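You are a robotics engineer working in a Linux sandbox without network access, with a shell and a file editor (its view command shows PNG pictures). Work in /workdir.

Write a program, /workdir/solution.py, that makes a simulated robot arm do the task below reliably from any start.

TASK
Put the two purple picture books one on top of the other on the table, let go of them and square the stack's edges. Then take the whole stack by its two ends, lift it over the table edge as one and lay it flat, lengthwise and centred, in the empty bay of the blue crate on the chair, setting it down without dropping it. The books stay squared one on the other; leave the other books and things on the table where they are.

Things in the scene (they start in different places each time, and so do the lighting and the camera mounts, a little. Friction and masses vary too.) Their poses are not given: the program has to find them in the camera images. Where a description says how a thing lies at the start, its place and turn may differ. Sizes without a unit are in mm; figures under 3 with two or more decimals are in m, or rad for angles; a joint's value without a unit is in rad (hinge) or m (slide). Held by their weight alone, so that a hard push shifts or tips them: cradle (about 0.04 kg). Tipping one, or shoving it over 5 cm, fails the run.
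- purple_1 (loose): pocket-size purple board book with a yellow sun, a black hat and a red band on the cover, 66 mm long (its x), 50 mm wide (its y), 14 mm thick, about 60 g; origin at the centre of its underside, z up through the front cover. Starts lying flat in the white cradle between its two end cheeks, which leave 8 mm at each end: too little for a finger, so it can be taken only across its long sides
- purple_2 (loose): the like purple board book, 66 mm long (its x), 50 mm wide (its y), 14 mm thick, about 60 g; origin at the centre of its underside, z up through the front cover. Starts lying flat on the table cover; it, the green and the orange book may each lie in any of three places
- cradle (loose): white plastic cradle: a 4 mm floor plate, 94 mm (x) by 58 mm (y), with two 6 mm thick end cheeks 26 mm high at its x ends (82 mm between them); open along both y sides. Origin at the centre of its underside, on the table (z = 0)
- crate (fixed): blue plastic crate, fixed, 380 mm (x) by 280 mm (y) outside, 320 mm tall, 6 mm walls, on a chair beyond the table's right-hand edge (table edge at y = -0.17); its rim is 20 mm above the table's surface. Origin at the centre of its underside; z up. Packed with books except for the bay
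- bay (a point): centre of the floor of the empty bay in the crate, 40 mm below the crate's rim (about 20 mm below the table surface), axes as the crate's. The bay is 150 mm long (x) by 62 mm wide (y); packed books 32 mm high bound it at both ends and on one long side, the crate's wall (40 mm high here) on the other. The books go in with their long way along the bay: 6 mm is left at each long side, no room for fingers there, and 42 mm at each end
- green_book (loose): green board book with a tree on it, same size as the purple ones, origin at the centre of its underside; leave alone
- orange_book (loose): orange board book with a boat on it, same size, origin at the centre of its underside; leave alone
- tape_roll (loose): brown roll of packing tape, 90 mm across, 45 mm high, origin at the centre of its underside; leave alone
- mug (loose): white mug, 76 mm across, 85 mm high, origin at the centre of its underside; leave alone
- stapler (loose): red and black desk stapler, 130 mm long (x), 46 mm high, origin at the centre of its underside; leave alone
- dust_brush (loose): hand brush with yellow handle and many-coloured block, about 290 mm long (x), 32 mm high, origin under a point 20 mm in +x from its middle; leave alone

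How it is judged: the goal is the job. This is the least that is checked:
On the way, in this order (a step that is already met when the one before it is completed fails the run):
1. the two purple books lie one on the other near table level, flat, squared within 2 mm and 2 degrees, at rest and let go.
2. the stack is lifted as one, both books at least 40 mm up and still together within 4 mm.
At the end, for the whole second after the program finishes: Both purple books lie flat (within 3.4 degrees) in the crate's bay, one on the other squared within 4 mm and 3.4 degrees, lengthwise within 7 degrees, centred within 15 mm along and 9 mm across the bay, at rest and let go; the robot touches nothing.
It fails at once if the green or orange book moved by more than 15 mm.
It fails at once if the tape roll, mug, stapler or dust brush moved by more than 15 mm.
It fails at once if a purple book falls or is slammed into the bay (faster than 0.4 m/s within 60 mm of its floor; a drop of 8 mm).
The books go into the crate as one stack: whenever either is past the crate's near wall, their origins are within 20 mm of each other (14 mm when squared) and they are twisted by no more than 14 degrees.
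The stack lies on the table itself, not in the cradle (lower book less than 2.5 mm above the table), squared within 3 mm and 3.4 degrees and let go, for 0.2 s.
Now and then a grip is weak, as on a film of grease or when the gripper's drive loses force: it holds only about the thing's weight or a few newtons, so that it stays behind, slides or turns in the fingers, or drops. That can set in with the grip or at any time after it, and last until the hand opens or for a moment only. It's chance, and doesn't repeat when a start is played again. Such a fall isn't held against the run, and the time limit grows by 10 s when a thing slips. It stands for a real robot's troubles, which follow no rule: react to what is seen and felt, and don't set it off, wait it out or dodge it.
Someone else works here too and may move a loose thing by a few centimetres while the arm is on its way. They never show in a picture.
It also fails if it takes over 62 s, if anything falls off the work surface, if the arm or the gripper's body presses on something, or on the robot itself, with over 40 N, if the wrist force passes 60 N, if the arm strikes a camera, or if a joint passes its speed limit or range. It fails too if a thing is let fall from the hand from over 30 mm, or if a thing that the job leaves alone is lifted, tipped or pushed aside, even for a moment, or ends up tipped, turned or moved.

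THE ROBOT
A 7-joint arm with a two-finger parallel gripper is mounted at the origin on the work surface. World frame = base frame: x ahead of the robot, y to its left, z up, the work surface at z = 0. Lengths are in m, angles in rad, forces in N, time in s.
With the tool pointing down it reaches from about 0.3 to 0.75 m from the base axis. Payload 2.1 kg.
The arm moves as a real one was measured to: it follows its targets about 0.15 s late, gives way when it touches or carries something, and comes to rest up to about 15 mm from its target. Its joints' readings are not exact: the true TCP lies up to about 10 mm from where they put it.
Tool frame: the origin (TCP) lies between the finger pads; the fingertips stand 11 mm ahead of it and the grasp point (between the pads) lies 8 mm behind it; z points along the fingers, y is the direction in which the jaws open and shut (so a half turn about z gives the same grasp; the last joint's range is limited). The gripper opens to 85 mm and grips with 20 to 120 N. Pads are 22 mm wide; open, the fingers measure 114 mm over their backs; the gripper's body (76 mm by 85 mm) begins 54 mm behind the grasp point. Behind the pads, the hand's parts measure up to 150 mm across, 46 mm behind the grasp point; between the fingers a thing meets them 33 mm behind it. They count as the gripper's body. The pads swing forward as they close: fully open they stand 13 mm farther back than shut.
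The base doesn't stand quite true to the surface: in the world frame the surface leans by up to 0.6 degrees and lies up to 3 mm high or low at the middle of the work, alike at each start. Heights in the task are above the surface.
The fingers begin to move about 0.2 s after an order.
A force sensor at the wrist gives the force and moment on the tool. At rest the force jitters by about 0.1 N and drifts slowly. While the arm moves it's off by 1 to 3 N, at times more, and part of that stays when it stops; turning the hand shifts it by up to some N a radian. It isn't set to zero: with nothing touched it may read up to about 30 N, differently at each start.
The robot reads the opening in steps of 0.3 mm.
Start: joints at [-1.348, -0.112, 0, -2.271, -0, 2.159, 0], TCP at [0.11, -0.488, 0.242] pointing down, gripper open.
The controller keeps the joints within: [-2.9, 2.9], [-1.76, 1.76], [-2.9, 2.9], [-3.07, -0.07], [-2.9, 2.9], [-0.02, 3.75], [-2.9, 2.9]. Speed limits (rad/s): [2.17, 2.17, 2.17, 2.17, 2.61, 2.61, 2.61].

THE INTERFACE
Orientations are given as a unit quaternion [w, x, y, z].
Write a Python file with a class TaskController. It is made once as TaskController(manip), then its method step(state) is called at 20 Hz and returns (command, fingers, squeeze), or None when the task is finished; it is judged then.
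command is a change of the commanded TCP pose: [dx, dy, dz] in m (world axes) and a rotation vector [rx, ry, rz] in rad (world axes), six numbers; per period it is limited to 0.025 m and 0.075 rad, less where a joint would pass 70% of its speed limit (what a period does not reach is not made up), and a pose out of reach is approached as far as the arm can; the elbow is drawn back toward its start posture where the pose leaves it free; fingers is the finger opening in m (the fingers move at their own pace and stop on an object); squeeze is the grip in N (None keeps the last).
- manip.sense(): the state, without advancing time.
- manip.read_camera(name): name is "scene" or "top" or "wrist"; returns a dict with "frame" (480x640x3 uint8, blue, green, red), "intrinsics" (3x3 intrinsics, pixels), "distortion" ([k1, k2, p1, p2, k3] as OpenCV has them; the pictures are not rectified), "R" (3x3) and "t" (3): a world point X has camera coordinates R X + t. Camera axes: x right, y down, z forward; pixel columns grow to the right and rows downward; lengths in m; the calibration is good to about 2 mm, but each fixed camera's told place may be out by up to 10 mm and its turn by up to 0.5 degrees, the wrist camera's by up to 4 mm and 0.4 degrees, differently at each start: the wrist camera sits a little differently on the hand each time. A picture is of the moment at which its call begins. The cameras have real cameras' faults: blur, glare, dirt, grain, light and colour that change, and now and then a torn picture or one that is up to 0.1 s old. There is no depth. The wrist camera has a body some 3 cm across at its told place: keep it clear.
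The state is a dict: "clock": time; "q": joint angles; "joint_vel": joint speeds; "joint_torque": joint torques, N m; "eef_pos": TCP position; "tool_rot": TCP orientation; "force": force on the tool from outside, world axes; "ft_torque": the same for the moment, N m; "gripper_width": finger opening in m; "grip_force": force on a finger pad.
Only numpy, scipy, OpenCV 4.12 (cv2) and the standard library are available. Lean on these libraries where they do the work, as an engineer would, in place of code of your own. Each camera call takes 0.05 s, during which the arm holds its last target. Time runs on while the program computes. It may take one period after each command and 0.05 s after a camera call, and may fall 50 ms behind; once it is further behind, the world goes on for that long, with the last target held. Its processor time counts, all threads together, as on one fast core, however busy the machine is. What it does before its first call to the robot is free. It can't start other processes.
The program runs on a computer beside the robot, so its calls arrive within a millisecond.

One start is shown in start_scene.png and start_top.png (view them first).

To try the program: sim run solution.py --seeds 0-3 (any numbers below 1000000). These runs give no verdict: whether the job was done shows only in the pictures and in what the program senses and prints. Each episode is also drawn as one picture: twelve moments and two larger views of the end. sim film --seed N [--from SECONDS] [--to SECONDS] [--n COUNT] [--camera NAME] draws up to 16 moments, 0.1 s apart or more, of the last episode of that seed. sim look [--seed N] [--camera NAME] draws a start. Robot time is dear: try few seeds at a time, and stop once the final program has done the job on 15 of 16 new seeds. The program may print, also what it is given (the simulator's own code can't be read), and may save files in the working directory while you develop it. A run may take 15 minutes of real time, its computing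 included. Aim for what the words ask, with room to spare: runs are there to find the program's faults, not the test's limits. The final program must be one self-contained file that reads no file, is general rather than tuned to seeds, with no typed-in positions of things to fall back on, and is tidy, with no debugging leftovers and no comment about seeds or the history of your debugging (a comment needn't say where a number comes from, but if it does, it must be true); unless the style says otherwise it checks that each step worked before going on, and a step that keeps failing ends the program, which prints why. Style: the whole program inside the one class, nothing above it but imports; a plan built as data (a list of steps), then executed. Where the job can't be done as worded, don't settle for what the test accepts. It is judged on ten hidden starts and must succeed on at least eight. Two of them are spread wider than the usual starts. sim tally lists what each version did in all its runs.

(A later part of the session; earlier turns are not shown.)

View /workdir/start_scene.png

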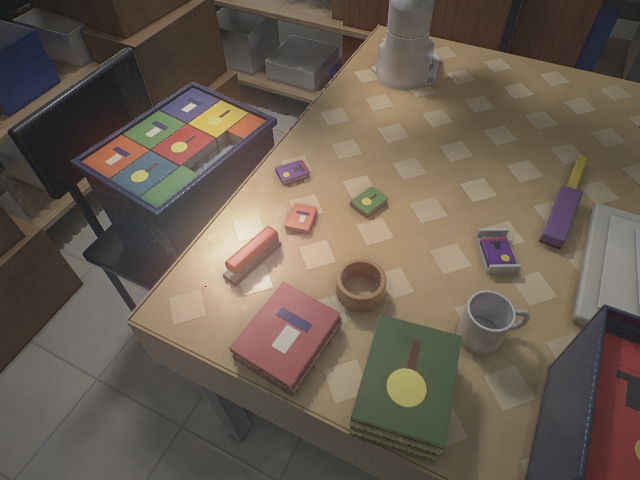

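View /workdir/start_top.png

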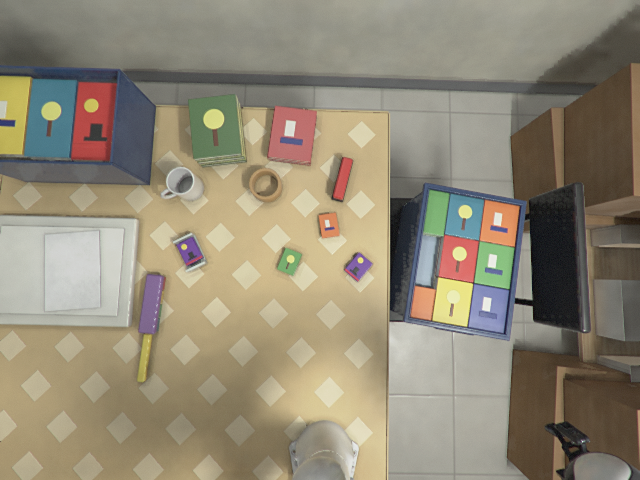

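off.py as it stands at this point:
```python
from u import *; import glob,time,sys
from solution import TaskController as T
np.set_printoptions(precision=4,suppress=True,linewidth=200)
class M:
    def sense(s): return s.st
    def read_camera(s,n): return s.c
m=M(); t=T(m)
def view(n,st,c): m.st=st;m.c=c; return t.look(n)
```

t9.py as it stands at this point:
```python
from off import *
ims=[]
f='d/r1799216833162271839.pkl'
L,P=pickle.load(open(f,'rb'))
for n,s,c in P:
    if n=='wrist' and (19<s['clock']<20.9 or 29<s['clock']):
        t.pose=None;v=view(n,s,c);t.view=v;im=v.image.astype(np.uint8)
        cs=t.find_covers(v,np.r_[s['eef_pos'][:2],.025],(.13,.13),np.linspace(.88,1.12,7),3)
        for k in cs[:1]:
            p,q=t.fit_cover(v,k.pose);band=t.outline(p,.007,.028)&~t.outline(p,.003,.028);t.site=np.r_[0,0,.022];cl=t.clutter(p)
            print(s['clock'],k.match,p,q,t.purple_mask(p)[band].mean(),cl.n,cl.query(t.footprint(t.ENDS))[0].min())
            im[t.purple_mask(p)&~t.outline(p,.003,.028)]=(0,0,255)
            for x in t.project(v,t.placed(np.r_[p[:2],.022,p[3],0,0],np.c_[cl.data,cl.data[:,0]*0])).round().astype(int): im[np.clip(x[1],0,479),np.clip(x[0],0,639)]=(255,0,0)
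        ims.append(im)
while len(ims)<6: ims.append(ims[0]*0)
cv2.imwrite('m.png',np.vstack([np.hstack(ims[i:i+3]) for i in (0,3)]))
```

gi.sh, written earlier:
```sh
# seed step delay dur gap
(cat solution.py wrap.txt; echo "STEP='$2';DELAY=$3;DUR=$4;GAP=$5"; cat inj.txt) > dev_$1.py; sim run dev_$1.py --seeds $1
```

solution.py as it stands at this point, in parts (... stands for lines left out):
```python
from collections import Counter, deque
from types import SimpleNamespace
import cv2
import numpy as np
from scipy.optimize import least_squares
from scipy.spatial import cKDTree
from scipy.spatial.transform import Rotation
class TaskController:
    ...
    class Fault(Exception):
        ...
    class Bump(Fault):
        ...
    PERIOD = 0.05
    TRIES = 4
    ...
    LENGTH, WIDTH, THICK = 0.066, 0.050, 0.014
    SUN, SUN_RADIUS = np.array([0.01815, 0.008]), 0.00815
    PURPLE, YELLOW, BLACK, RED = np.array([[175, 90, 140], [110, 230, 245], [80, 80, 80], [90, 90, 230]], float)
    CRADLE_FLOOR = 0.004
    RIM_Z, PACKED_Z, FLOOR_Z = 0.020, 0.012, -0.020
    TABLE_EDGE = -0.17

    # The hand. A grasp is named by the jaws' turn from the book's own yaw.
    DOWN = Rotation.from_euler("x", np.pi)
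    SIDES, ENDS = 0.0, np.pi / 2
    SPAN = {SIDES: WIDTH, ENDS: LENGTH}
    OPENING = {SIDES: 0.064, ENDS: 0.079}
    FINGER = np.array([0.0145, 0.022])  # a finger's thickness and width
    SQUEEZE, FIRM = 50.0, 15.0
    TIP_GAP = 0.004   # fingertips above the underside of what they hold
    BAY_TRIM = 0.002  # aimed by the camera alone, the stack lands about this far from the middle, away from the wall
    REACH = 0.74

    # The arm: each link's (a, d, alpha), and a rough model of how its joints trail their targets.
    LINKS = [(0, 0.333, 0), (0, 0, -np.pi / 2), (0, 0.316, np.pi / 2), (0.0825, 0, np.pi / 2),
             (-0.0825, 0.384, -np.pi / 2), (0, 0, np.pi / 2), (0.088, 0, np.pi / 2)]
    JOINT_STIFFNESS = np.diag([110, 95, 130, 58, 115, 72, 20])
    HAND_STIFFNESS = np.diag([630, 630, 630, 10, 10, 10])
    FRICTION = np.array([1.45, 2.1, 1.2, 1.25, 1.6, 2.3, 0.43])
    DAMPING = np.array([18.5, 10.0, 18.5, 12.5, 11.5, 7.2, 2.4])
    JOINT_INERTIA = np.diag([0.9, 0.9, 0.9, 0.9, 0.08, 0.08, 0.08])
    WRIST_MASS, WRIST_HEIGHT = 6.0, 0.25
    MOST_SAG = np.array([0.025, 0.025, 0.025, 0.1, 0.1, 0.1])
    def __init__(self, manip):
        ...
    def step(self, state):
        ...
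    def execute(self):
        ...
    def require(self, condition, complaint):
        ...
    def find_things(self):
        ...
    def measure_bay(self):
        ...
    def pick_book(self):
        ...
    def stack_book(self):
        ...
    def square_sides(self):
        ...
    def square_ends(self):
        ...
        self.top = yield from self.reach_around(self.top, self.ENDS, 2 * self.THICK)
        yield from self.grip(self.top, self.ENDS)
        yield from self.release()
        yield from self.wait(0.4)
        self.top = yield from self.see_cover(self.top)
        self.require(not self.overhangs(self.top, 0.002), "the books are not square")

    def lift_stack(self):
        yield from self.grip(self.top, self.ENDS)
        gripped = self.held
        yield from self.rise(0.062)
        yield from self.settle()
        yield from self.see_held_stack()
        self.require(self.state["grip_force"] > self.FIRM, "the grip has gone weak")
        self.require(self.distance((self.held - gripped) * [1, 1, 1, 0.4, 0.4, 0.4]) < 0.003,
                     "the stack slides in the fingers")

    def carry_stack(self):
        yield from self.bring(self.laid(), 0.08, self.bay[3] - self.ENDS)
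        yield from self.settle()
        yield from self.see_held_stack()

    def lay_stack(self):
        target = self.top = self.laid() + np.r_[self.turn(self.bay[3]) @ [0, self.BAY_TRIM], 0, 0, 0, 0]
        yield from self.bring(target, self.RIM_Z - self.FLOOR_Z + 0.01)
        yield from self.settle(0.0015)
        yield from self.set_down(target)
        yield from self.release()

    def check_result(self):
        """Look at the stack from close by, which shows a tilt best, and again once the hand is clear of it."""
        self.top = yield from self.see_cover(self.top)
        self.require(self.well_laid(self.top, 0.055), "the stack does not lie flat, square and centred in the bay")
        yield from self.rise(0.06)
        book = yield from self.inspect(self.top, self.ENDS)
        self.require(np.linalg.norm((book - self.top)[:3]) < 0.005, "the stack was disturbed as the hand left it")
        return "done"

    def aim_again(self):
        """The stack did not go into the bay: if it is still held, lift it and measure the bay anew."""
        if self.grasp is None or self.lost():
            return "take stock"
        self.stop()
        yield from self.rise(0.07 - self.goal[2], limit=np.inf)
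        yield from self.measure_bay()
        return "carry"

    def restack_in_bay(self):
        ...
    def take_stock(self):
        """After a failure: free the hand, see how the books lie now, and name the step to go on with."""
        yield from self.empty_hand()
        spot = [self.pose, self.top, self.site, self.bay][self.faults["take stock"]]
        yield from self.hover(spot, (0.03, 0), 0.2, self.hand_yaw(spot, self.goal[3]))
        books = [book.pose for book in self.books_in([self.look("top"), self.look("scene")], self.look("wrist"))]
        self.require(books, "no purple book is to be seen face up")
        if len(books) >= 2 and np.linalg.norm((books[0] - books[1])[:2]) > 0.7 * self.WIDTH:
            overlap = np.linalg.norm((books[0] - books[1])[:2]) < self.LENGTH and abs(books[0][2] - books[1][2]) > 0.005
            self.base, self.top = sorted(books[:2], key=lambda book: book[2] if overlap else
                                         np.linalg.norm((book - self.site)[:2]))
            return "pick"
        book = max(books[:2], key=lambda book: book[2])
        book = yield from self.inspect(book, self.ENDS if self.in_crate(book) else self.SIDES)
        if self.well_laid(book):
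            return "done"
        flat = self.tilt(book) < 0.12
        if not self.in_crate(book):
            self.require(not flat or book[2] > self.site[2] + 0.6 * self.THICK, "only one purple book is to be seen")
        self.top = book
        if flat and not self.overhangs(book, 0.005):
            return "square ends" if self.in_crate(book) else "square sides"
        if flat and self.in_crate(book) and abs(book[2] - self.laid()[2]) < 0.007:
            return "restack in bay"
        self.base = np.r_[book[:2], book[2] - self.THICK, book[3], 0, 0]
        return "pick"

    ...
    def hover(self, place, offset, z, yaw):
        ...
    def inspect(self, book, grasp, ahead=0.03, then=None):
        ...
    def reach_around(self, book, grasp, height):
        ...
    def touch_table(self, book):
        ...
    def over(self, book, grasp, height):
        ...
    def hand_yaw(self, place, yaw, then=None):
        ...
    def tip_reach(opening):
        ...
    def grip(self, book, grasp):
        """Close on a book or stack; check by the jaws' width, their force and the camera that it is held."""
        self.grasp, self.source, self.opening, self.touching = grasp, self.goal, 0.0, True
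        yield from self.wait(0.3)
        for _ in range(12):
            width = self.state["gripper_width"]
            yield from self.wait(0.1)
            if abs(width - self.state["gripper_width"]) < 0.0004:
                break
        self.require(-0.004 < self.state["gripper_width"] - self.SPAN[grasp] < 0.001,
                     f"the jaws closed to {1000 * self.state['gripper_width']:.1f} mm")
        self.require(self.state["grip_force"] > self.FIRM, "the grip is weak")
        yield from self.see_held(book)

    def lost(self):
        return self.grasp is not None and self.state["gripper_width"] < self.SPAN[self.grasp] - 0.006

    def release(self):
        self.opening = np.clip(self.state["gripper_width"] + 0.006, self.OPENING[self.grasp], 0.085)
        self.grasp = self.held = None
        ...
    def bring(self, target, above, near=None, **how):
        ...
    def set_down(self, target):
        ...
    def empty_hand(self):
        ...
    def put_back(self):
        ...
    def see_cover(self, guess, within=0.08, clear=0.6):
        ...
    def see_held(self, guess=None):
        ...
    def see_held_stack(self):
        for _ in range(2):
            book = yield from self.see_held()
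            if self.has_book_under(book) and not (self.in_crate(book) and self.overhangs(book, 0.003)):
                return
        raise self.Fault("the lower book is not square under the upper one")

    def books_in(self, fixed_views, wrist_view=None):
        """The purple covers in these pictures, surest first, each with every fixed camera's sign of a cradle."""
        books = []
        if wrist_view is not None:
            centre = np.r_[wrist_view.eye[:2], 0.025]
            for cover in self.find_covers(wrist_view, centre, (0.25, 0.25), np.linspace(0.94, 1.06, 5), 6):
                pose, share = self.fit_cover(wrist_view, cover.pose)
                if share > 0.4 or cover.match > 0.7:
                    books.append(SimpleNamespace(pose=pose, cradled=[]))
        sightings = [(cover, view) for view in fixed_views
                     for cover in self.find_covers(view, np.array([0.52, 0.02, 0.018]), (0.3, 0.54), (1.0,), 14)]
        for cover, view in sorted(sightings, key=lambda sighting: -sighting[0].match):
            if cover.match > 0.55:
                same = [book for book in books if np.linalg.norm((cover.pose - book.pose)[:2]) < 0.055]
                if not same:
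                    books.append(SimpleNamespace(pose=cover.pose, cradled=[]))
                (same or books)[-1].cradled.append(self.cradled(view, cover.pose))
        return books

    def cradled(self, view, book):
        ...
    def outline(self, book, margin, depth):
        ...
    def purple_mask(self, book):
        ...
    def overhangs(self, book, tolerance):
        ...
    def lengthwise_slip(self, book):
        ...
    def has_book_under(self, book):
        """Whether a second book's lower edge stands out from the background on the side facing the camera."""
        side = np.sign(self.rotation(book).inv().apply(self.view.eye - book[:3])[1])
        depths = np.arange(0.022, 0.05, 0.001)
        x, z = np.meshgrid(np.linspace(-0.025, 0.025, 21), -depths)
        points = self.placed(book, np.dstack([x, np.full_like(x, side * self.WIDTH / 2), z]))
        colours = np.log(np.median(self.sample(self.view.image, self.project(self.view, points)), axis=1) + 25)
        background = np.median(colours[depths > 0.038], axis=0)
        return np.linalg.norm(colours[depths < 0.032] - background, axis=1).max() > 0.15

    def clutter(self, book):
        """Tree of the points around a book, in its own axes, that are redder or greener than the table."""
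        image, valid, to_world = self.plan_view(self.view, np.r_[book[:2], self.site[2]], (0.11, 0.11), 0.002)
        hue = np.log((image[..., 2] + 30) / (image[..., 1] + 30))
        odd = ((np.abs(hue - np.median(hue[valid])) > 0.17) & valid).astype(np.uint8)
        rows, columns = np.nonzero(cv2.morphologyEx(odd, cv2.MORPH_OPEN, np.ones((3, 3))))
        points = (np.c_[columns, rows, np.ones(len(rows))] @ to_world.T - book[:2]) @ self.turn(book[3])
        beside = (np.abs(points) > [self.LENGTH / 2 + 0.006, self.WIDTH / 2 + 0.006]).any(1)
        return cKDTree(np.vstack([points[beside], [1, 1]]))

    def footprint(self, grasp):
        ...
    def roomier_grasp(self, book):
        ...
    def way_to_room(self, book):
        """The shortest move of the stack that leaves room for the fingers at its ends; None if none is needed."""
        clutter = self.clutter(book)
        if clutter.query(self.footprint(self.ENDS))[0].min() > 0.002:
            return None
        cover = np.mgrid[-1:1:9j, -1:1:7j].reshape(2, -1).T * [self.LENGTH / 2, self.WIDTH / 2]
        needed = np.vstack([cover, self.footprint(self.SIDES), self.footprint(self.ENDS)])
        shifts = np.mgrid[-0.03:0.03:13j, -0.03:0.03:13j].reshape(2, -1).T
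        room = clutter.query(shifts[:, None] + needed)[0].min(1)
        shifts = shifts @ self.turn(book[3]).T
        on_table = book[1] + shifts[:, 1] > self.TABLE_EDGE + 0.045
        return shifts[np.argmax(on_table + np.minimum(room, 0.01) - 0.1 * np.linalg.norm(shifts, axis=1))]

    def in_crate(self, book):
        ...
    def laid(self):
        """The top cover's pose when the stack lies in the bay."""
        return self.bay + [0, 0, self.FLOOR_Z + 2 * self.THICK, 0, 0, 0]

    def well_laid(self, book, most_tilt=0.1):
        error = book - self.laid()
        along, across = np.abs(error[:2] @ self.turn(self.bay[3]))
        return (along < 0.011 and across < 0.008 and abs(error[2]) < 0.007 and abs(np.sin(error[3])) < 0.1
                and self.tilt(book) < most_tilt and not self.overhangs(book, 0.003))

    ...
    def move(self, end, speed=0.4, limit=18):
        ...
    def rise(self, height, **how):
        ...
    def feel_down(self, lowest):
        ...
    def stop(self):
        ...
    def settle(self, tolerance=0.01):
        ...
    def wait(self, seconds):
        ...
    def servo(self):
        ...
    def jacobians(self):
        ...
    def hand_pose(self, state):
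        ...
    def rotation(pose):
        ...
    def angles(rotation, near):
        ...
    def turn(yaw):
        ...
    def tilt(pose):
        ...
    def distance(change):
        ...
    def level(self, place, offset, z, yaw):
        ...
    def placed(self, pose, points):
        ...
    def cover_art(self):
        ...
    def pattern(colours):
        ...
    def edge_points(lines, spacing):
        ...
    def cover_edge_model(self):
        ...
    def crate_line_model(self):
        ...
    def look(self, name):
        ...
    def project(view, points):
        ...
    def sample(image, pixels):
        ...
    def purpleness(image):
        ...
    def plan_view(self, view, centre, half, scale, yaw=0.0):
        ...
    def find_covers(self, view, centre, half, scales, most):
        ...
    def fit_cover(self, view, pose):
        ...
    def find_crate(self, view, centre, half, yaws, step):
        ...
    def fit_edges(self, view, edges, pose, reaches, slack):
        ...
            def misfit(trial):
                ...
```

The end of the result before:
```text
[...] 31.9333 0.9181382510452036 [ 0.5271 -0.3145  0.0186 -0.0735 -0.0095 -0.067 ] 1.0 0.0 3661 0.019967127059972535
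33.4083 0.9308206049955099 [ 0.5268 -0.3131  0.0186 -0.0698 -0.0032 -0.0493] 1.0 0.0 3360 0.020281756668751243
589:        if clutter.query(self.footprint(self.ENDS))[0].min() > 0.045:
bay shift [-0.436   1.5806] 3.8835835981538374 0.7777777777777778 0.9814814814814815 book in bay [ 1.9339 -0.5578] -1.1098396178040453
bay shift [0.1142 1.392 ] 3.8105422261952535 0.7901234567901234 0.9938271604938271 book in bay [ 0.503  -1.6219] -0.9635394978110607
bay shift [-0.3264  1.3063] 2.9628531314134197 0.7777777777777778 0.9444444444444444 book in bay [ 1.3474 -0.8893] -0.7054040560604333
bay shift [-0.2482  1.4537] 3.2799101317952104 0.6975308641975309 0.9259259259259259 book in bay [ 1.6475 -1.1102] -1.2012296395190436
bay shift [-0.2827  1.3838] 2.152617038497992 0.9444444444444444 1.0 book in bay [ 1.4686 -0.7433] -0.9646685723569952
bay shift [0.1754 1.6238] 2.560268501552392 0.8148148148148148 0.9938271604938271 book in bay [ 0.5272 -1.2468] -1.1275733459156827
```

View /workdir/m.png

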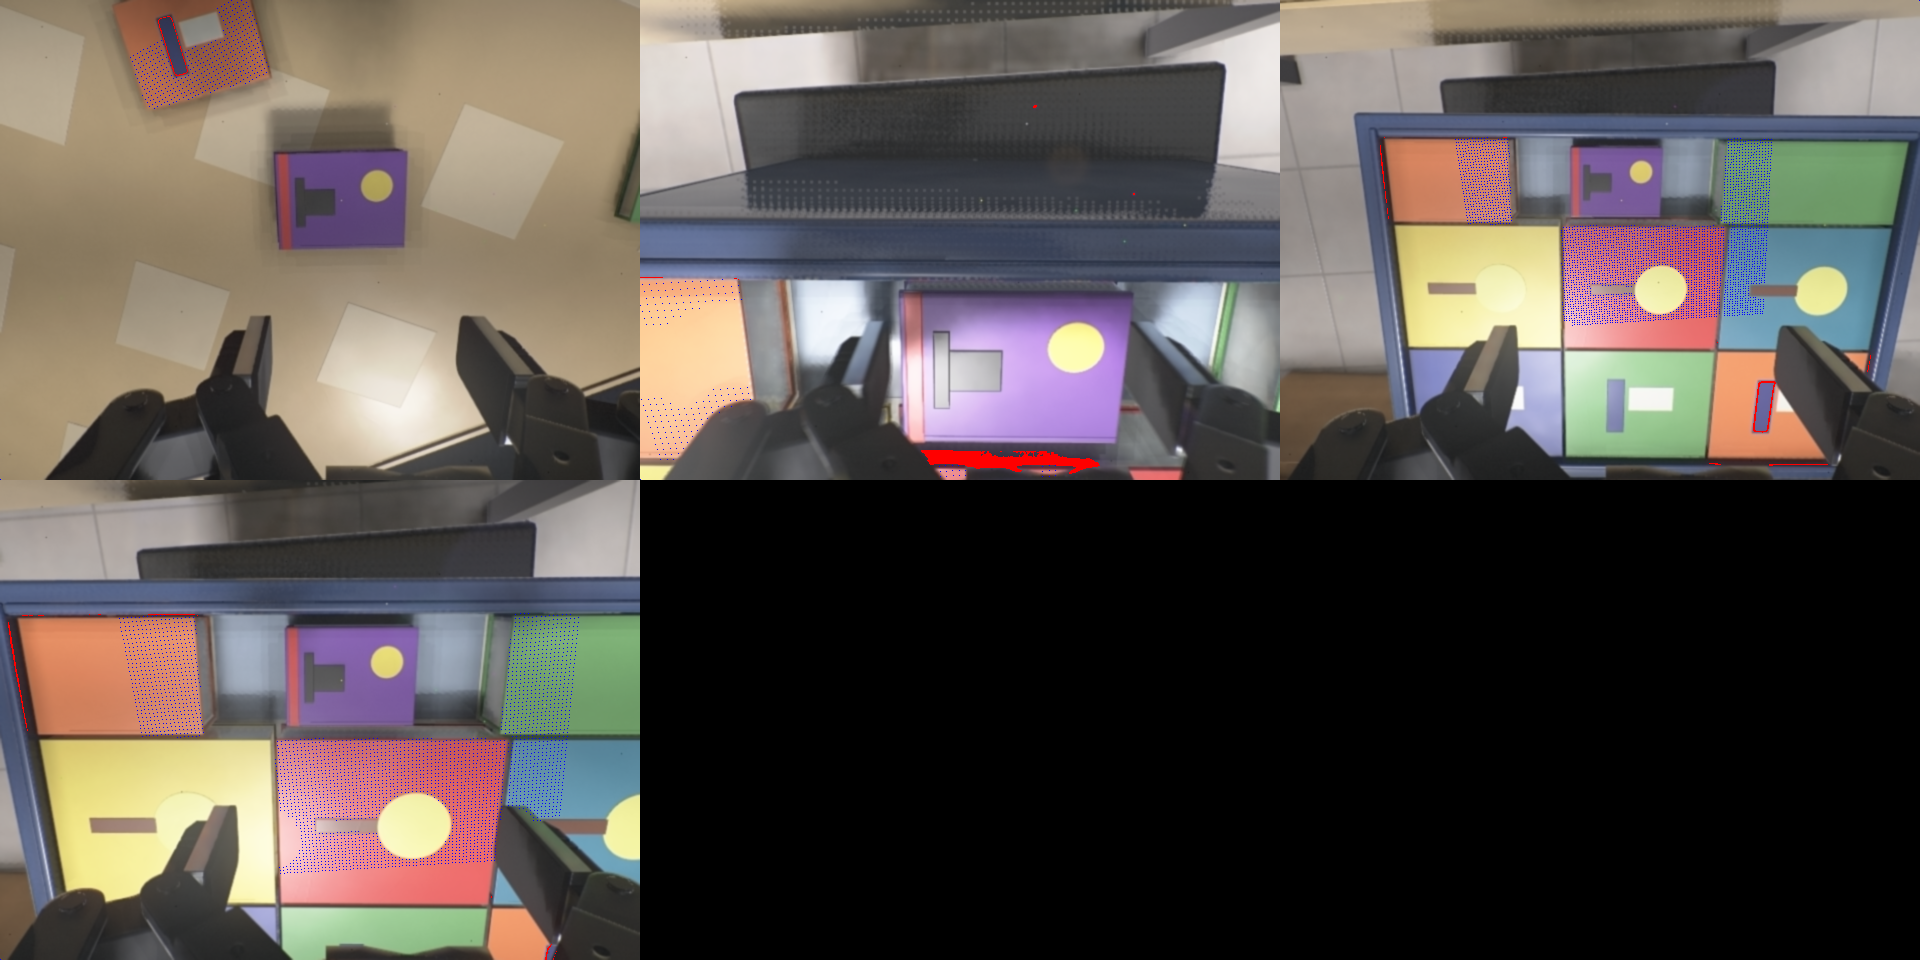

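```bash
cd /workdir; python3 - <<'E'
s=open('solution.py').read()
def rep(a,b,n=1):
    global s
    assert s.count(a)==n,(s.count(a),a); s=s.replace(a,b)
def between(a,b,new):
    global s
    i=s.index(a);j=s.index(b,i);s=s[:i]+new+s[j:]
between("    TIP_GAP =","    # The arm:",'''    TIP_GAP = 0.004  # fingertips above the underside of what they hold
    REACH = 0.74
    BAY_TRIM = (0, 0.002, 0.0025)  # the wrist camera's steady error between a held stack and the bay, in the bay's axes

''')
rep("self.laid() + np.r_[self.turn(self.bay[3]) @ [0, self.BAY_TRIM], 0, 0, 0, 0]","self.laid()")
rep("        return self.bay + [0, 0, self.FLOOR_Z + 2 * self.THICK, 0, 0, 0]","        return np.r_[self.placed(self.bay, np.add(self.BAY_TRIM, [0, 0, self.FLOOR_Z + 2 * self.THICK])), self.bay[3:]]")
rep("self.tilt(book) < most_tilt and not self.overhangs(book, 0.003))","self.tilt(book) < most_tilt)")
between('    def check_result','    def aim_again','''    def check_result(self):
        """Look at the stack from close by, which shows a tilt best, then from above, which shows its edges."""
        self.top = yield from self.see_cover(self.top)
        self.require(self.well_laid(self.top, 0.055), "the stack does not lie flat and centred in the bay")
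        yield from self.rise(0.06)
        self.top = yield from self.inspect(self.top, self.ENDS)
        self.require(self.well_laid(self.top), "the stack was disturbed as the hand left it")
        self.require(not self.overhangs(self.top, 0.003), "the books in the bay are not square")
        return "done"

''')
rep("        if self.well_laid(book):\n","        if self.well_laid(book) and not self.overhangs(book, 0.003):\n")
open('solution.py','w').write(s)
E
mv d/r* old/; sed 's/.min() > 0.002:$/.min() > 0.06:/; s/np.minimum(room, 0.01)/np.minimum(room, 0.06)/' solution.py | cat - wrap.txt > dev_r.py; sim run dev_r.py --seeds 16; sh gi.sh 23 pick 0 0.4 0.002;  sh gi.sh 24 stack 1.2 0.25 0.001; sh gi.sh 25 carry 0.5 0.25 0.001
```

```text
seed 16: ran (42.13 s, 0.17 s of it while the program computed)
  peaks (forces smoothed over 0.04 s; joint_speed as a share of its limit): {'wrist_N': 10.72, 'joint_speed': 0.51}; upsets: ['purple_2 was moved 20 mm at 3.9 s']
  printed:
    40.8 s: the stack lies in the bay.
    find@0.0 measure bay@0.1 pick@2.6 [w48.4 [ 0.2 -0.7  4.8 -3.  -0.  -0. ]] stack@10.8 [down True [ 1.1  0.  -1.7]] square sides@15.6 [w49.0 [-0.6 -0.7 16.3 -2.5 -0.  -0. ]] square ends@17.9 square sides@20.2 [w49.0 [-3.  -0.7 16.9 -2.4 -0.  -0. ]] [down True [ 0.2  0.8 -0.8]] square ends@27.6 [w65.1 [   1.7   -1.    20.7 1566.5   -0.     0. ]] lift@33.1 [w65.1 [   2.3   -1.    19.7 1567.5   -0.     0. ]] carry@34.5 lay@36.1 [down True [-0.6  0.3  1.4]] check@39.3 [FINAL [  0.2  -0.1   1.4   4.4 -12.1 -21.7]] [FINAL [  0.7  -1.6   1.3   0.4 -13.  -31.8]]
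    bias -0.0007411603795760401 -0.0025227217482428127 minshare 0.83 d/r1799217055357684240.pkl
seed 16 drawn, picture: /workdir/pics/film_29_16.png
1 run
seed 23: ran (62.18 s, 0.33 s of it while the program computed)
  peaks (forces smoothed over 0.04 s; joint_speed as a share of its limit): {'wrist_N': 12.64, 'joint_speed': 0.53}; upsets: ['purple_2 was moved 27 mm at 4.0 s']
  printed:
    10.9 s: step 'pick' failed: the load slipped out of the fingers
    32.9 s: step 'carry' failed: the lower book is not square under the upper one
    60.8 s: the stack lies in the bay.
    find@0.0 measure bay@0.1 pick@2.7 [w48.4 [-0.9  0.4  3.1  0.5 -0.   0. ]] <<drop 10.2>> take stock@10.9 pick@11.7 [w48.4 [-1.2  0.3  3.5  0.2 -0.   0. ]] stack@16.0 [down True [-0.7 -0.2 -0.6]] square sides@20.3 [w49.0 [-0.6  0.2 17.7  6.8 -0.   0. ]] square ends@22.3 [w65.1 [   -2.1     0.4    23.1 -1568.9    -0.     -0. ]] lift@28.3 [w65.1 [   -2.1     0.4    21.4 -1569.5     0.     -0. ]] carry@29.7 take stock@32.9 [FINAL [-150.6  362.    18.6 -956.9  -16.6  -22. ]] square sides@42.0 [w49.2 [    1.5     0.3    19.2 -3130.5     0.     -0. ]] square ends@45.5 [w65.4 [   -2.7     0.3    22.7 -1557.6    -0.     -0. ]] lift@51.2 [w65.1 [   -3.2     0.4    20.  -1563.3    -0.     -0. ]] carry@52.6 lay@55.9 [down True [ 0.3 -0.2  1.2]] check@59.3 [FINAL [  0.3   0.2   0.6  -7.3  -7.2 -22.7]] [FINAL [  1.2  -1.6   0.5 -12.9  14.6 -32.5]]
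    bias 0.00037398452652986913 -0.0040762659820717945 minshare 0.83 d/r1799217153224607481.pkl
seed 23 drawn, picture: /workdir/pics/film_30_23.png
1 run
seed 24: ran (24.9 s, 0.35 s of it while the program computed)
  peaks (forces smoothed over 0.04 s; joint_speed as a share of its limit): {'wrist_N': 13.81, 'joint_speed': 0.38}; upsets: ['purple_2 was moved 35 mm at 4.0 s']
  printed:
    12.1 s: step 'stack' failed: the load slipped out of the fingers
    14.4 s: step 'take stock' failed: only one purple book is to be seen
    17.0 s: step 'take stock' failed: only one purple book is to be seen
    19.3 s: step 'take stock' failed: only one purple book is to be seen
    23.6 s: step 'take stock' failed: only one purple book is to be seen
    Giving up: step 'take stock' failed 4 times, last because only one purple book is to be seen.
    find@0.0 measure bay@0.1 pick@2.6 [w48.7 [ 2.9 -3.   0.1  5.7 -0.   0. ]] stack@10.3 <<drop 11.5>> take stock@12.1 [FINAL [  24.7  392.7    2.9 1516.8    0.3   16.3]] take stock@14.4 [FINAL [  24.6  392.7    2.4 1517.    -1.1    3.1]] take stock@17.0 [FINAL [  24.7  392.8    2.9 1516.4   -0.     9.1]] take stock@19.3 [FINAL [  24.6  392.5    2.6 1518.    -1.5    4.2]]
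    bias -0.0029759544563223517 0.0007212546012199082 minshare 0.86 d/r1799217200683644445.pkl
seed 24 drawn, picture: /workdir/pics/film_31_24.png
1 run
seed 25: ran (48.14 s, 0.29 s of it while the program computed)
  peaks (forces smoothed over 0.04 s; joint_speed as a share of its limit): {'wrist_N': 12.78, 'joint_speed': 0.66}
  printed:
    25.1 s: step 'carry' failed: the load slipped out of the fingers
    46.8 s: the stack lies in the bay.
    find@0.0 measure bay@0.1 pick@2.5 [w48.7 [ 2.1 -2.6  3.   1.3 -0.  -0. ]] stack@10.6 [down True [ 0.6 -0.2 -2.1]] square sides@14.4 [w49.0 [-0.4 -2.4 15.2  2.5 -0.  -0. ]] square ends@16.7 [w65.1 [  -0.8   -2.6   19.4 1572.1   -0.    -0. ]] lift@22.6 [w65.1 [  -1.    -2.6   19.4 1568.3   -0.    -0. ]] carry@24.1 <<drop 24.6>> take stock@25.1 [FINAL [170.6 364.8  18.  862.9  -3.5 -30.3]] square sides@29.3 [w49.2 [ 0.1 -2.4 16.6  5.5  0.  -0. ]] square ends@32.5 [w65.1 [  -1.1   -2.6   18.9 1567.4   -0.    -0. ]] lift@38.4 [w65.1 [  -1.3   -2.6   18.7 1566.7   -0.    -0. ]] carry@39.8 lay@41.9 [down True [ 0.4 -0.4 -0.2]] check@45.3 [FINAL [  0.6  -0.4  -0.3   1.3  -4.  -20. ]] [FINAL [  0.4  -1.9  -0.7  -0.3  -4.7 -35.3]]
    bias -0.002584382141338611 -0.000939431602033091 minshare 0.79 d/r1799217291918318867.pkl
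seed 25 drawn, picture: /workdir/pics/film_32_25.png
1 run
```

```bash
cd /workdir; cat > t9.py <<'E'
from off import *
ims=[]
for f,a,b in (('d/r1799217153224607481.pkl',29,33.5),('d/r1799217200683644445.pkl',12,18)):
  L,P=pickle.load(open(f,'rb'))
  for n,s,c in P:
    if n=='wrist' and (a<s['clock']<b):
        t.pose=None;v=view(n,s,c);t.view=v;im=v.image.astype(np.uint8)
        cs=t.find_covers(v,s['eef_pos']+[0,0,.02],(.07,.07),np.linspace(.88,1.12,7),3) if a>20 else []
        for k in cs[:1]:
            p,q=t.fit_cover(v,k.pose);band=t.outline(p,.007,.028)&~t.outline(p,.003,.028)
            print(s['clock'],k.match,p,q,t.purple_mask(p)[band].mean(),t.has_book_under(p))
            if len(ims)==2: im[t.purple_mask(p)&~t.outline(p,.003,.028)]=(0,0,255)
        ims.append(im)
while len(ims)<9: ims.append(ims[0]*0)
cv2.imwrite('m.png',np.vstack([np.hstack(ims[i:i+3]) for i in (0,3,6)]))
E
python3 t9.py
```

View /workdir/m.png

```text
29.7167 0.8239442578068421 [ 0.4576  0.082   0.0929 -1.0882 -0.03    0.0181] 0.9398496240601504 0.08925736461457047 True
32.9167 0.840580516705195 [ 0.5515 -0.2976  0.0985  2.9588 -0.0088 -0.0324] 0.9624060150375939 0.0 False
32.9667 0.8394800209131282 [ 0.5516 -0.2982  0.0986  2.9572 -0.0079 -0.0338] 0.9624060150375939 0.0 False
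```

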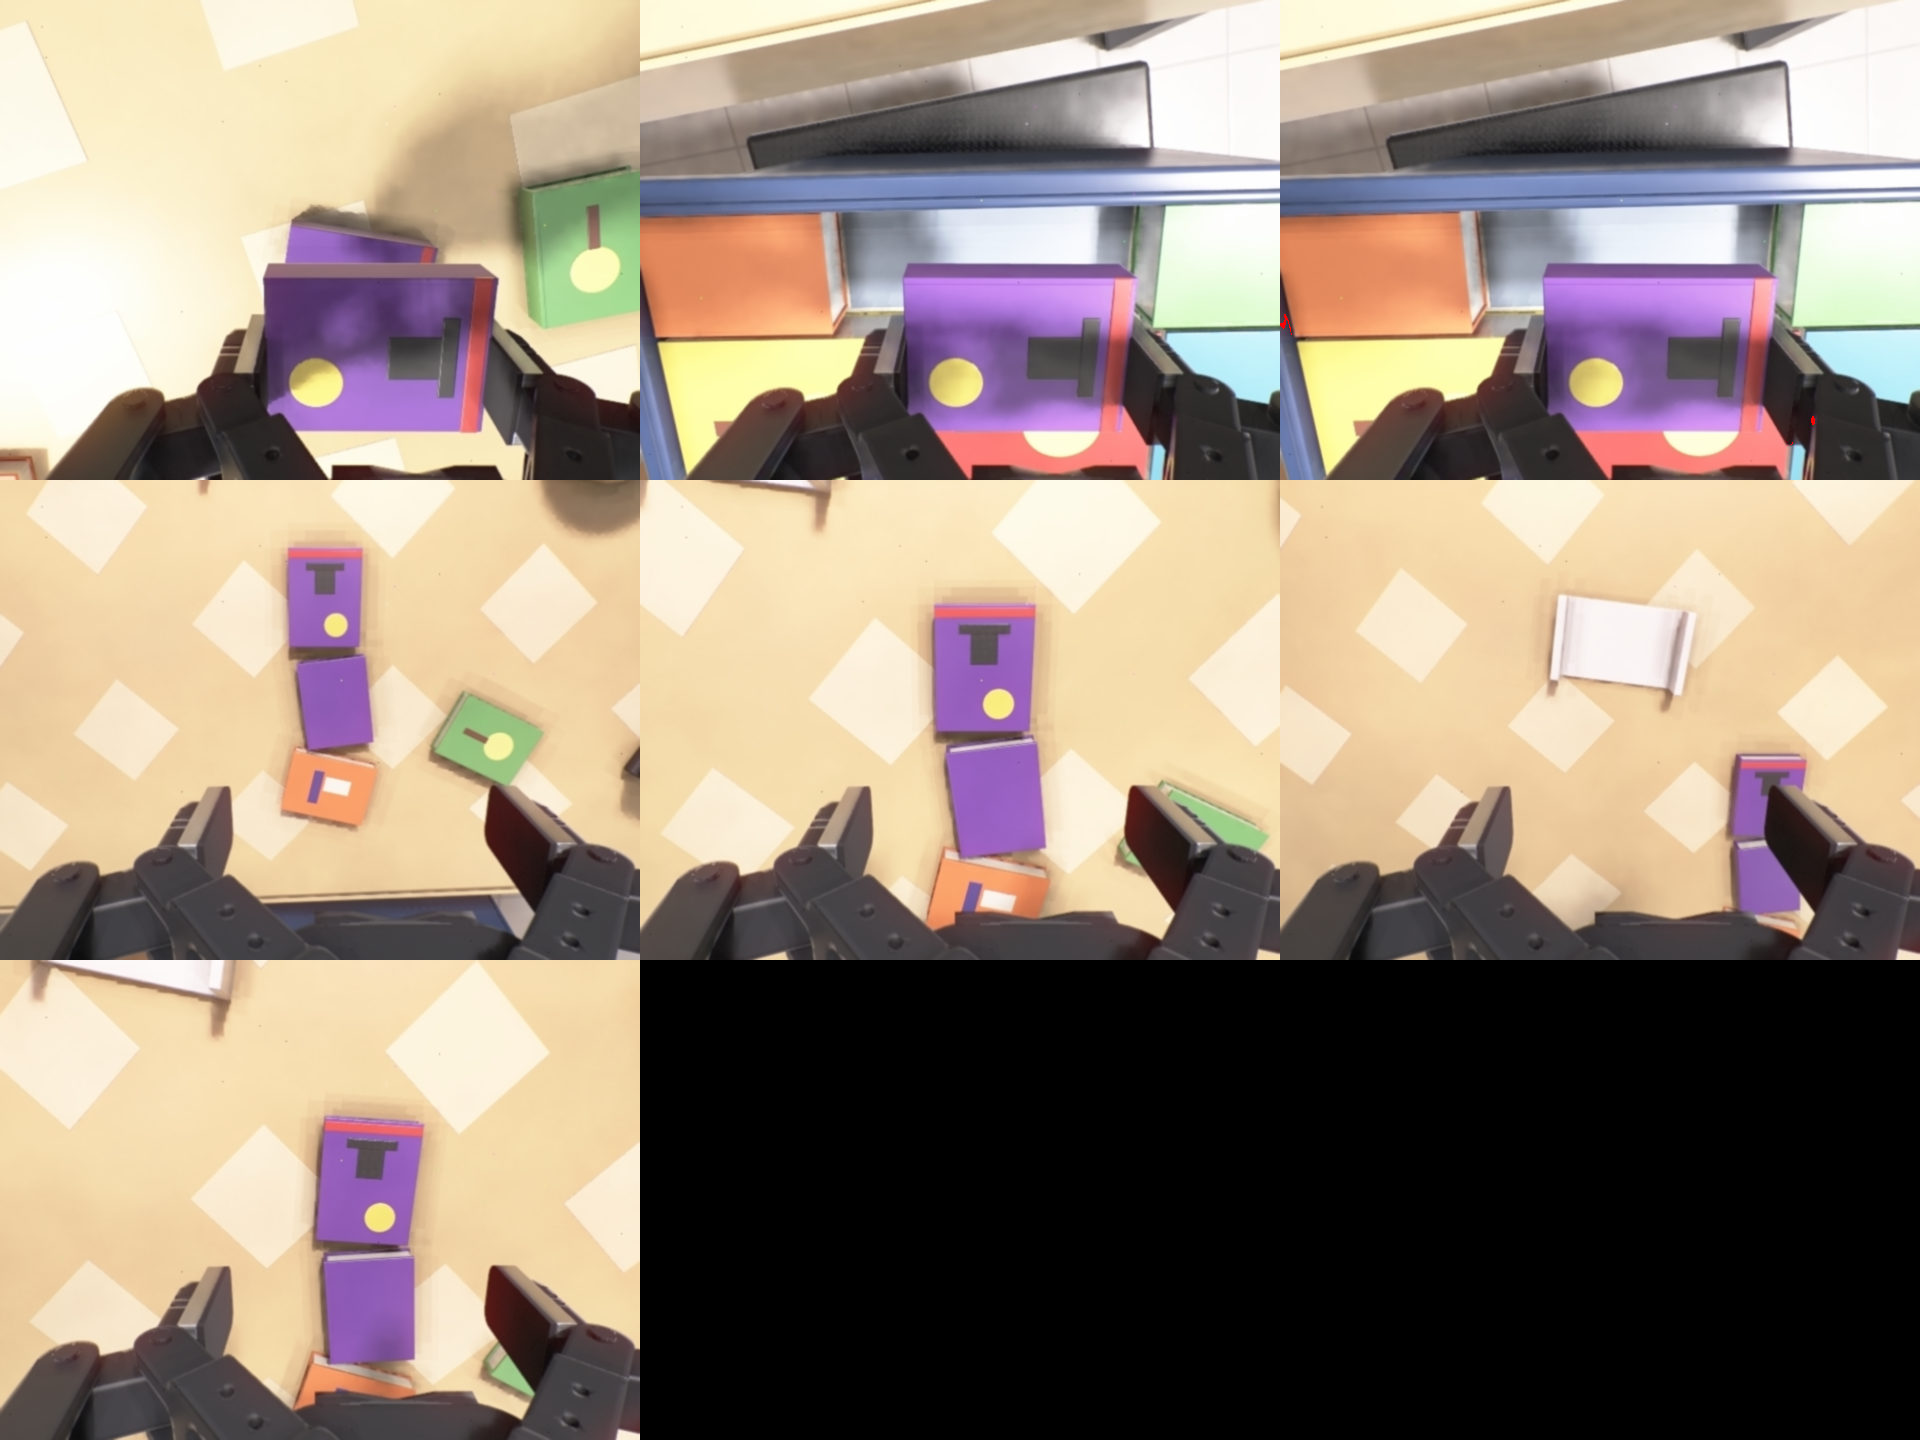

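```bash
cd /workdir; python3 -c "
import pickle,numpy as np
np.set_printoptions(precision=1,suppress=True,linewidth=200)
L,P=pickle.load(open('d/r1799217153224607481.pkl','rb'))
for st,p,g,sag,o,se,n in L:
  if 26.9<st['clock']<30: print('%.2f'%st['clock'],'%.1f'%(p[2]*1000),(p-g)*1000,st['force'],'%.1f %.1f'%(st['gripper_width']*1000,st['grip_force']))
"; sim film --seed 23 --from 28.4 --to 29.9 --n 16 --camera wrist
```

```text
26.92 12.2 [ 0.2  0.9 -1.  -1.1  0.3  2.9] [-17.1  10.8  -2. ] 78.9 0.0
26.97 11.9 [ 0.3  0.7 -1.3 -1.3  0.6  2.7] [-17.5  10.8  -2.1] 78.9 0.0
27.02 12.0 [ 0.5  0.7 -1.2 -1.4  0.3  2.7] [-17.6  10.9  -2. ] 78.9 0.0
27.07 12.2 [ 0.8  0.6 -1.  -1.5 -0.3  2.6] [-17.5  10.7  -1.8] 78.9 0.0
27.12 12.4 [ 1.1  0.7 -0.8 -1.4 -0.9  2.6] [-17.7  10.6  -1.2] 78.9 0.0
27.17 12.6 [ 1.3  0.7 -0.6 -1.5 -1.4  2.7] [-17.8  10.4  -1.3] 78.9 0.0
27.22 12.8 [ 1.4  0.7 -0.4 -1.5 -1.8  2.7] [-17.8  10.4  -1.7] 78.9 0.0
27.27 13.0 [ 1.5  0.7 -0.2 -1.5 -2.1  2.8] [-17.6  10.6  -1.6] 73.4 0.0
27.32 13.1 [ 1.6  0.8 -0.1 -1.5 -2.4  2.8] [-17.9  11.4  -0.5] 66.2 0.9
27.37 14.3 [ 2.4  0.8  1.1 -1.5 -4.9  3.2] [-18.   10.3  -2.3] 65.1 57.1
27.42 14.6 [ 2.7  0.9  1.4 -1.5 -5.7  3.3] [-17.5  10.5  -2.7] 65.1 57.1
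27.47 14.6 [ 2.6  0.8  1.4 -1.6 -5.5  3.3] [-17.8  10.3  -2.9] 65.1 57.1
27.52 14.6 [ 2.6  0.9  1.4 -1.6 -5.5  3.3] [-17.5  10.6  -3. ] 65.1 57.1
27.62 14.6 [ 2.6  0.8  1.4 -1.6 -5.5  3.3] [-17.8  10.4  -3.1] 65.1 57.1
27.67 14.6 [ 2.6  0.8  1.4 -1.6 -5.5  3.3] [-17.7  10.5  -3. ] 65.1 57.1
27.72 14.6 [ 2.6  0.8  1.4 -1.6 -5.5  3.2] [-17.6  10.5  -2.9] 65.1 57.1
27.77 14.6 [ 2.6  0.8  1.4 -1.6 -5.5  3.3] [-17.7  10.4  -3. ] 65.1 57.1
27.82 14.6 [ 2.6  0.8  1.4 -1.6 -5.5  3.3] [-17.3  10.6  -0.9] 70.8 0.0
27.87 14.6 [ 2.6  0.8  1.4 -1.5 -5.5  3.2] [-17.5  10.4  -1.8] 77.5 0.0
27.92 14.6 [ 2.6  0.8  1.4 -1.6 -5.5  3.2] [-18.   10.6  -2. ] 78.9 0.0
27.97 14.6 [ 2.6  0.8  1.4 -1.6 -5.5  3.2] [-17.4  10.7  -1.5] 78.9 0.0
28.02 14.6 [ 2.6  0.8  1.4 -1.6 -5.5  3.2] [-17.4  10.4  -1.6] 78.9 0.0
28.07 14.6 [ 2.6  0.8  1.4 -1.7 -5.5  3.2] [-17.8  10.3  -2. ] 78.9 0.0
28.12 14.6 [ 2.6  0.8  1.4 -1.7 -5.5  3.2] [-17.6  10.3  -1.7] 78.9 0.0
28.17 14.6 [ 2.6  0.7  1.4 -1.7 -5.5  3.2] [-17.6  10.6  -1.7] 78.9 0.0
28.22 14.6 [ 2.6  0.7  1.4 -1.7 -5.6  3.2] [-17.6  10.4  -1.9] 78.9 0.0
28.27 14.6 [ 2.6  0.7  1.4 -1.8 -5.5  3.2] [-17.6  10.3  -1.9] 78.9 0.0
28.37 14.6 [ 2.6  0.7  1.4 -1.9 -5.5  3.2] [-17.5  10.5  -1.6] 78.9 0.0
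28.42 14.6 [ 2.6  0.6  1.4 -1.9 -5.5  3.1] [-17.6  10.3  -1.7] 78.9 0.0
28.47 14.6 [ 2.6  0.6  1.4 -1.9 -5.5  3.1] [-17.5  10.3  -1.8] 78.9 0.0
28.52 14.6 [ 2.6  0.6  1.4 -1.9 -5.5  3.1] [-17.5  10.2  -1.8] 78.9 0.0
28.57 14.6 [ 2.6  0.6  1.4 -2.  -5.5  3.1] [-17.7  10.3  -2. ] 73.4 0.0
28.62 14.6 [ 2.7  0.6  1.4 -2.  -5.6  3.1] [-19.   12.3   2.1] 66.2 2.2
28.67 15.9 [ 3.5  0.7  2.7 -2.  -8.2  3.5] [-17.7   9.9  -2.4] 65.1 57.9
28.72 16.1 [ 3.6  0.6  2.9 -2.2 -8.6  3.5] [-17.2  10.1  -3.8] 65.1 57.9
28.77 15.8 [ 3.1  0.6  2.6 -2.1 -7.8  3.4] [-17.6  10.2  -3.7] 65.1 57.9
28.82 15.6 [ 2.7  0.5  2.  -2.2 -7.   3.3] [-17.8  10.1  -3.4] 65.1 57.9
28.92 15.4 [ 2.3  0.4 -0.6 -2.2 -6.4  3.1] [-17.7  10.4  -3.1] 65.1 57.9
28.97 15.4 [ 2.3  0.4 -5.8 -2.2 -6.3  3.1] [-17.5  10.5  -3. ] 65.1 57.9
29.02 15.4 [  2.    0.3 -13.7  -2.2  -5.2   2.9] [-18.   10.6  -3.5] 65.1 57.9
29.07 16.4 [  1.7   0.2 -22.6  -2.2  -3.6   2.5] [-18.   10.8  -4.9] 65.1 57.9
29.12 19.9 [  1.8   0.1 -29.5  -2.2  -2.3   1.9] [-17.   10.5  -5.8] 65.1 57.9
29.17 26.6 [  2.1  -0.  -32.7  -2.2  -0.7   0.9] [-18.8  11.7  -5.4] 65.1 57.9
29.22 36.0 [  2.3  -0.3 -31.2  -2.2   1.5  -0.5] [-18.6  11.2  -3.9] 65.1 57.9
29.27 46.9 [  2.1  -0.6 -25.5  -2.8   4.4  -1.9] [-19.   11.4  -2.4] 65.1 57.9
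29.32 57.8 [  1.7  -1.  -17.   -4.1   7.3  -2.9] [-18.8  12.6  -2. ] 65.1 57.9
29.37 67.1 [ 1.  -1.4 -8.1 -5.4  9.8 -3.7] [-18.8  10.8  -0.9] 65.1 57.9
29.42 73.5 [ 0.3 -1.6 -1.7 -5.7 11.  -4.3] [-17.7  10.6  -1.1] 65.1 58.0
29.47 76.4 [-0.5 -1.7  1.2 -5.5 10.9 -4.6] [-18.   10.7  -1.2] 65.1 57.8
29.52 76.7 [-1.4 -1.6  1.5 -4.9 11.2 -4.7] [-17.5  10.5  -2.3] 65.1 57.1
29.57 75.8 [-2.3 -1.6  0.6 -4.5 10.8 -4.6] [-17.8  10.6  -2.3] 66.0 10.6
29.62 75.1 [-2.5 -1.6 -0.1 -4.4  7.5 -3.9] [-17.1  10.1  -3.6] 64.8 55.4
29.67 74.5 [-2.7 -1.6 -0.7 -4.5  5.1 -3.5] [-17.8  10.6  -2.7] 64.8 61.2
29.72 74.2 [-2.8 -1.6 -1.  -4.3  3.6 -3.1] [-17.7  10.4  -2.6] 64.8 61.2
29.82 74.0 [-2.2 -1.3 -1.2 -3.1  1.1 -2.6] [-17.7  10.7  -2.5] 64.8 61.2
29.87 74.1 [-1.7 -1.  -1.1 -1.2  0.  -2.4] [-18.   10.   -2.8] 64.8 61.2
29.92 74.3 [-1.2 -0.3 -0.9  2.  -0.7 -2.2] [-18.5  10.2  -2.4] 64.8 61.2
29.97 74.8 [-0.4  0.7 -0.5  6.7 -2.2 -1.8] [-17.8   9.8  -2.6] 64.8 61.2
picture: /workdir/pics/part_0_23.png
```

```bash
cd /workdir; cat > t10.py <<'E'
import pickle,glob,numpy as np
for f in sorted(glob.glob('old/r*')+glob.glob('d/r*'),key=lambda f:f.split('/')[1])[2:]:
    L,P=pickle.load(open(f,'rb'));o=[];n=0
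    for i,l in enumerate(L):
        n=n+1 if l[4]==0 else 0
        if n>10 and l[0]['gripper_width']>.04 and l[0]['grip_force']<48: o.append('%s %.2f:%.0f/%.1f'%(l[6],l[0]['clock'],l[0]['grip_force'],l[0]['gripper_width']*1e3))
    print(f[-8:-4],len(o),o[:5])
E
python3 t10.py
```

```text
2442 0 []
2779 0 []
0759 0 []
2609 0 []
3886 0 []
4310 0 []
6688 0 []
7978 0 []
4178 0 []
1458 0 []
6213 0 []
5271 0 []
8730 7 ['stack 11.08:0/51.8', 'stack 11.13:0/52.1', 'stack 11.18:0/52.1', 'stack 11.23:0/52.1', 'stack 11.28:0/52.1']
6456 10 ['carry 25.73:0/68.0', 'carry 25.77:0/68.0', 'carry 25.82:0/68.0', 'carry 25.88:0/68.0', 'carry 25.93:0/68.0']
6820 8 ['lay 28.06:0/68.0', 'lay 28.11:0/68.0', 'lay 28.16:0/68.0', 'lay 28.21:0/68.0', 'lay 28.26:0/68.0']
9427 8 ['lay 27.52:0/68.0', 'lay 27.57:0/68.0', 'lay 27.62:0/68.0', 'lay 27.67:0/68.0', 'lay 27.72:0/68.0']
3538 12 ['lift 23.41:0/68.0', 'lift 23.46:0/68.0', 'lift 23.51:0/68.0', 'lift 23.56:0/68.0', 'lift 23.61:0/68.0']
9059 80 ['stack 11.40:44/49.0', 'stack 11.45:13/49.5', 'stack 11.50:12/49.5', 'stack 11.55:12/49.5', 'stack 11.60:12/49.8']
1839 0 []
3222 0 []
4020 0 []
1771 0 []
4311 0 []
4338 0 []
0518 0 []
4240 0 []
7481 9 ['pick 10.47:0/51.8', 'pick 10.52:0/52.1', 'pick 10.57:0/52.1', 'pick 10.62:0/52.1', 'pick 10.67:0/52.1']
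4445 6 ['stack 11.79:0/51.0', 'stack 11.84:0/51.0', 'stack 11.89:0/51.0', 'stack 11.94:0/51.0', 'stack 11.99:0/51.0']
8867 12 ['stack 11.38:18/49.5', 'stack 11.43:8/49.8', 'stack 11.47:6/49.8', 'stack 11.53:6/49.8', 'carry 24.82:0/66.8']
```

```bash
cd /workdir; python3 - <<'E'
s=open('solution.py').read()
def rep(a,b,n=1):
    global s
    assert s.count(a)==n,(s.count(a),a); s=s.replace(a,b)
def between(a,b,new):
    global s
    i=s.index(a);j=s.index(b,i);s=s[:i]+new+s[j:]
rep("SQUEEZE, FIRM = 50.0, 15.0","SQUEEZE, FIRM = 50.0, 30.0")
between('    def lift_stack','    def lay_stack','''    def lift_stack(self):
        yield from self.grip(self.top, self.ENDS)
        gripped = self.held
        yield from self.rise(0.062)
        yield from self.check_fit_to_carry(gripped)

    def carry_stack(self):
        """Turn the stack while it is over the table and check it at the edge; then cross to the bay."""
        target, yaw = self.laid(), self.bay[3] - self.ENDS
        if not self.in_crate(self.pose):
            gripped, start = self.held, self.placed(self.pose, self.held[:3])
            way = np.clip((start[1] - self.TABLE_EDGE - 0.07) / (start[1] - target[1]), 0, 1)
            yield from self.bring(np.r_[start + way * (target[:3] - start) * [1, 1, 0], target[3:]], 0, yaw)
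            yield from self.check_fit_to_carry(gripped)
        yield from self.bring(target, 0.078, yaw)
        yield from self.settle()
        yield from self.see_held_stack()

''')
between('''        self.grasp, self.source, self.opening, self.touching''','''        self.require(-0.004 <''','''        self.source, self.touching = self.goal, True
        yield from self.close(grasp)
        if self.state["grip_force"] < self.FIRM and not self.lost():
            yield from self.release()
            yield from self.close(grasp)
''')
rep('''    def lost(self):''','''    def close(self, grasp):
        self.grasp, self.opening = grasp, 0.0
        yield from self.wait(0.3)
        for _ in range(12):
            width = self.state["gripper_width"]
            yield from self.wait(0.1)
            if abs(width - self.state["gripper_width"]) < 0.0004:
                return

    def lost(self):''')
rep("if self.has_book_under(book) and not (self.in_crate(book) and self.overhangs(book, 0.003)):","if self.has_book_under(book) and not self.overhangs(book, 0.003):")
rep('''    def books_in(''','''    def check_fit_to_carry(self, gripped):
        """Both books must be in a firm hand, and still where they were gripped."""
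        yield from self.settle()
        yield from self.see_held_stack()
        moved = self.held - gripped
        self.require(np.linalg.norm(moved[:3]) < 0.003 and self.tilt(moved) < 0.1, "the stack slides in the fingers")
        self.require(self.state["grip_force"] > self.FIRM, "the grip has gone weak")

    def books_in(''')
between('''        points = self.placed(book, np.dstack([x, np.full_like(x, side''','    def clutter','''        edge = np.dstack([x, np.full_like(x, side * self.WIDTH / 2), z])
        pixels = self.project(self.view, self.placed(book, edge))
        beyond = depths > 0.038
        if self.sample(self.purple_mask(book).astype(np.float32), pixels[beyond]).mean() > 0.15:
            return False
        colours = np.log(np.median(self.sample(self.view.image, pixels), axis=1) + 25)
        contrast = np.linalg.norm(colours - np.median(colours[beyond], axis=0), axis=1)
        return contrast[depths < 0.032].max() > 0.15

''')
rep('"""Whether a second book\'s lower edge stands out from the background on the side facing the camera."""','"""Whether a second book\'s lower edge shows on the side facing the camera, with nothing purple beyond."""')
open('solution.py','w').write(s)
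E
cat > t11.py <<'E'
from off import *
for f in sorted(glob.glob('old/r*')+glob.glob('d/r*'),key=lambda f:f.split('/')[1])[2:]:
  L,P=pickle.load(open(f,'rb')); o=[]
  for n,s,c in P[4:]:
    if n!='wrist' or s['gripper_width']<.06 or s['grip_force']==0 or s['eef_pos'][2]<.05: continue
    t.pose=None;v=view(n,s,c);t.view=v
    cs=t.find_covers(v,s['eef_pos']+[0,0,.015],(.06,.06),np.linspace(.88,1.12,7),3)
    if cs: b,q=t.fit_cover(v,cs[0].pose);o.append('%.0f:%d%d'%(s['clock'],t.has_book_under(b),t.overhangs(b,.003)))
  print(f[-8:-4],*o,end=' | ')
E
python3 t11.py; mv d/r* old/; sh gi.sh 26 lift 0.55 0.1 0.0004
```

```text
2442 26:10 28:10 | 2779 26:10 28:10 | 0759 27:10 29:10 | 2609 27:10 28:10 | 3886 24:10 26:10 | 4310 24:10 25:10 | 6688 22:10 24:10 | 7978 29:10 31:10 | 4178 25:10 28:10 | 1458 25:10 27:10 | 6213 24:10 25:10 | 5271 24:10 26:10 | 8730 32:10 34:10 | 6456 25:10 39:10 41:10 | 6820 26:10 28:10 38:00 48:00 49:00 | 9427 25:10 27:10 | 3538 39:10 43:10 60:10 | 9059 | 1839 25:10 27:10 | 3222 22:10 24:10 | 4020 24:10 25:10 | 1771 25:10 27:10 | 4311 26:10 29:10 | 4338 22:10 24:10 | 0518 25:10 27:10 | 4240 35:10 36:10 | 7481 30:01 33:00 33:00 53:10 56:10 | 4445 | 8867 24:10 40:10 42:10 | seed 26: stopped at 62.00 s: out of time (62.0 s, 0.34 s of it while the program computed)
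  peaks (forces smoothed over 0.04 s; joint_speed as a share of its limit): {'wrist_N': 11.98, 'joint_speed': 0.72}
  printed:
    24.0 s: step 'lift' failed: the book is not seen where it should be
    39.2 s: step 'lift' failed: the lower book is not square under the upper one
    56.3 s: step 'lift' failed: the lower book is not square under the upper one
    find@0.0 measure bay@0.1 pick@2.8 [w48.4 [-0.4 -0.9  3.  -5.3 -0.  -0. ]] stack@10.5 [down True [ 0.1 -0.2 -1.6]] square sides@14.1 [w49.0 [-3.  -0.8 15.7 -4.1 -0.  -0. ]] square ends@16.2 [w65.1 [   2.5   -1.    20.3 1562.7   -0.     0. ]] lift@21.9 [w65.1 [   2.2   -0.9   19.2 1563.5   -0.     0. ]] <<drop 23.1>> take stock@24.0 [FINAL [ -58.5  537.6   14.7 -337.1   -2.3   -1.7]] square sides@27.8 [w49.2 [-3.1 -1.  17.2  3.4 -0.  -0. ]] square ends@31.3 [w65.1 [   -1.9    -0.6    20.8 -1580.1     0.     -0. ]] lift@37.3 [w65.1 [   -1.6    -0.6    19.4 -1575.     -0.     -0. ]] take stock@39.2 [FINAL [ -60.   536.7   14.4 -322.8    1.5  -12.6]] square sides@45.7 [w49.2 [-2.1 -0.9 17.3 -4.5 -0.  -0. ]] square ends@49.1 [w65.1 [   -2.3    -0.6    20.9 -1581.5     0.     -0. ]] lift@54.8 [w65.1 [   -1.9    -0.6    18.9 -1572.5     0.     -0. ]] take stock@56.3
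    bias -0.0008513032101318244 -0.0017328647289177775 minshare 0.82 d/r1799217519799343359.pkl
seed 26 drawn, picture: /workdir/pics/film_33_26.png
1 run
```

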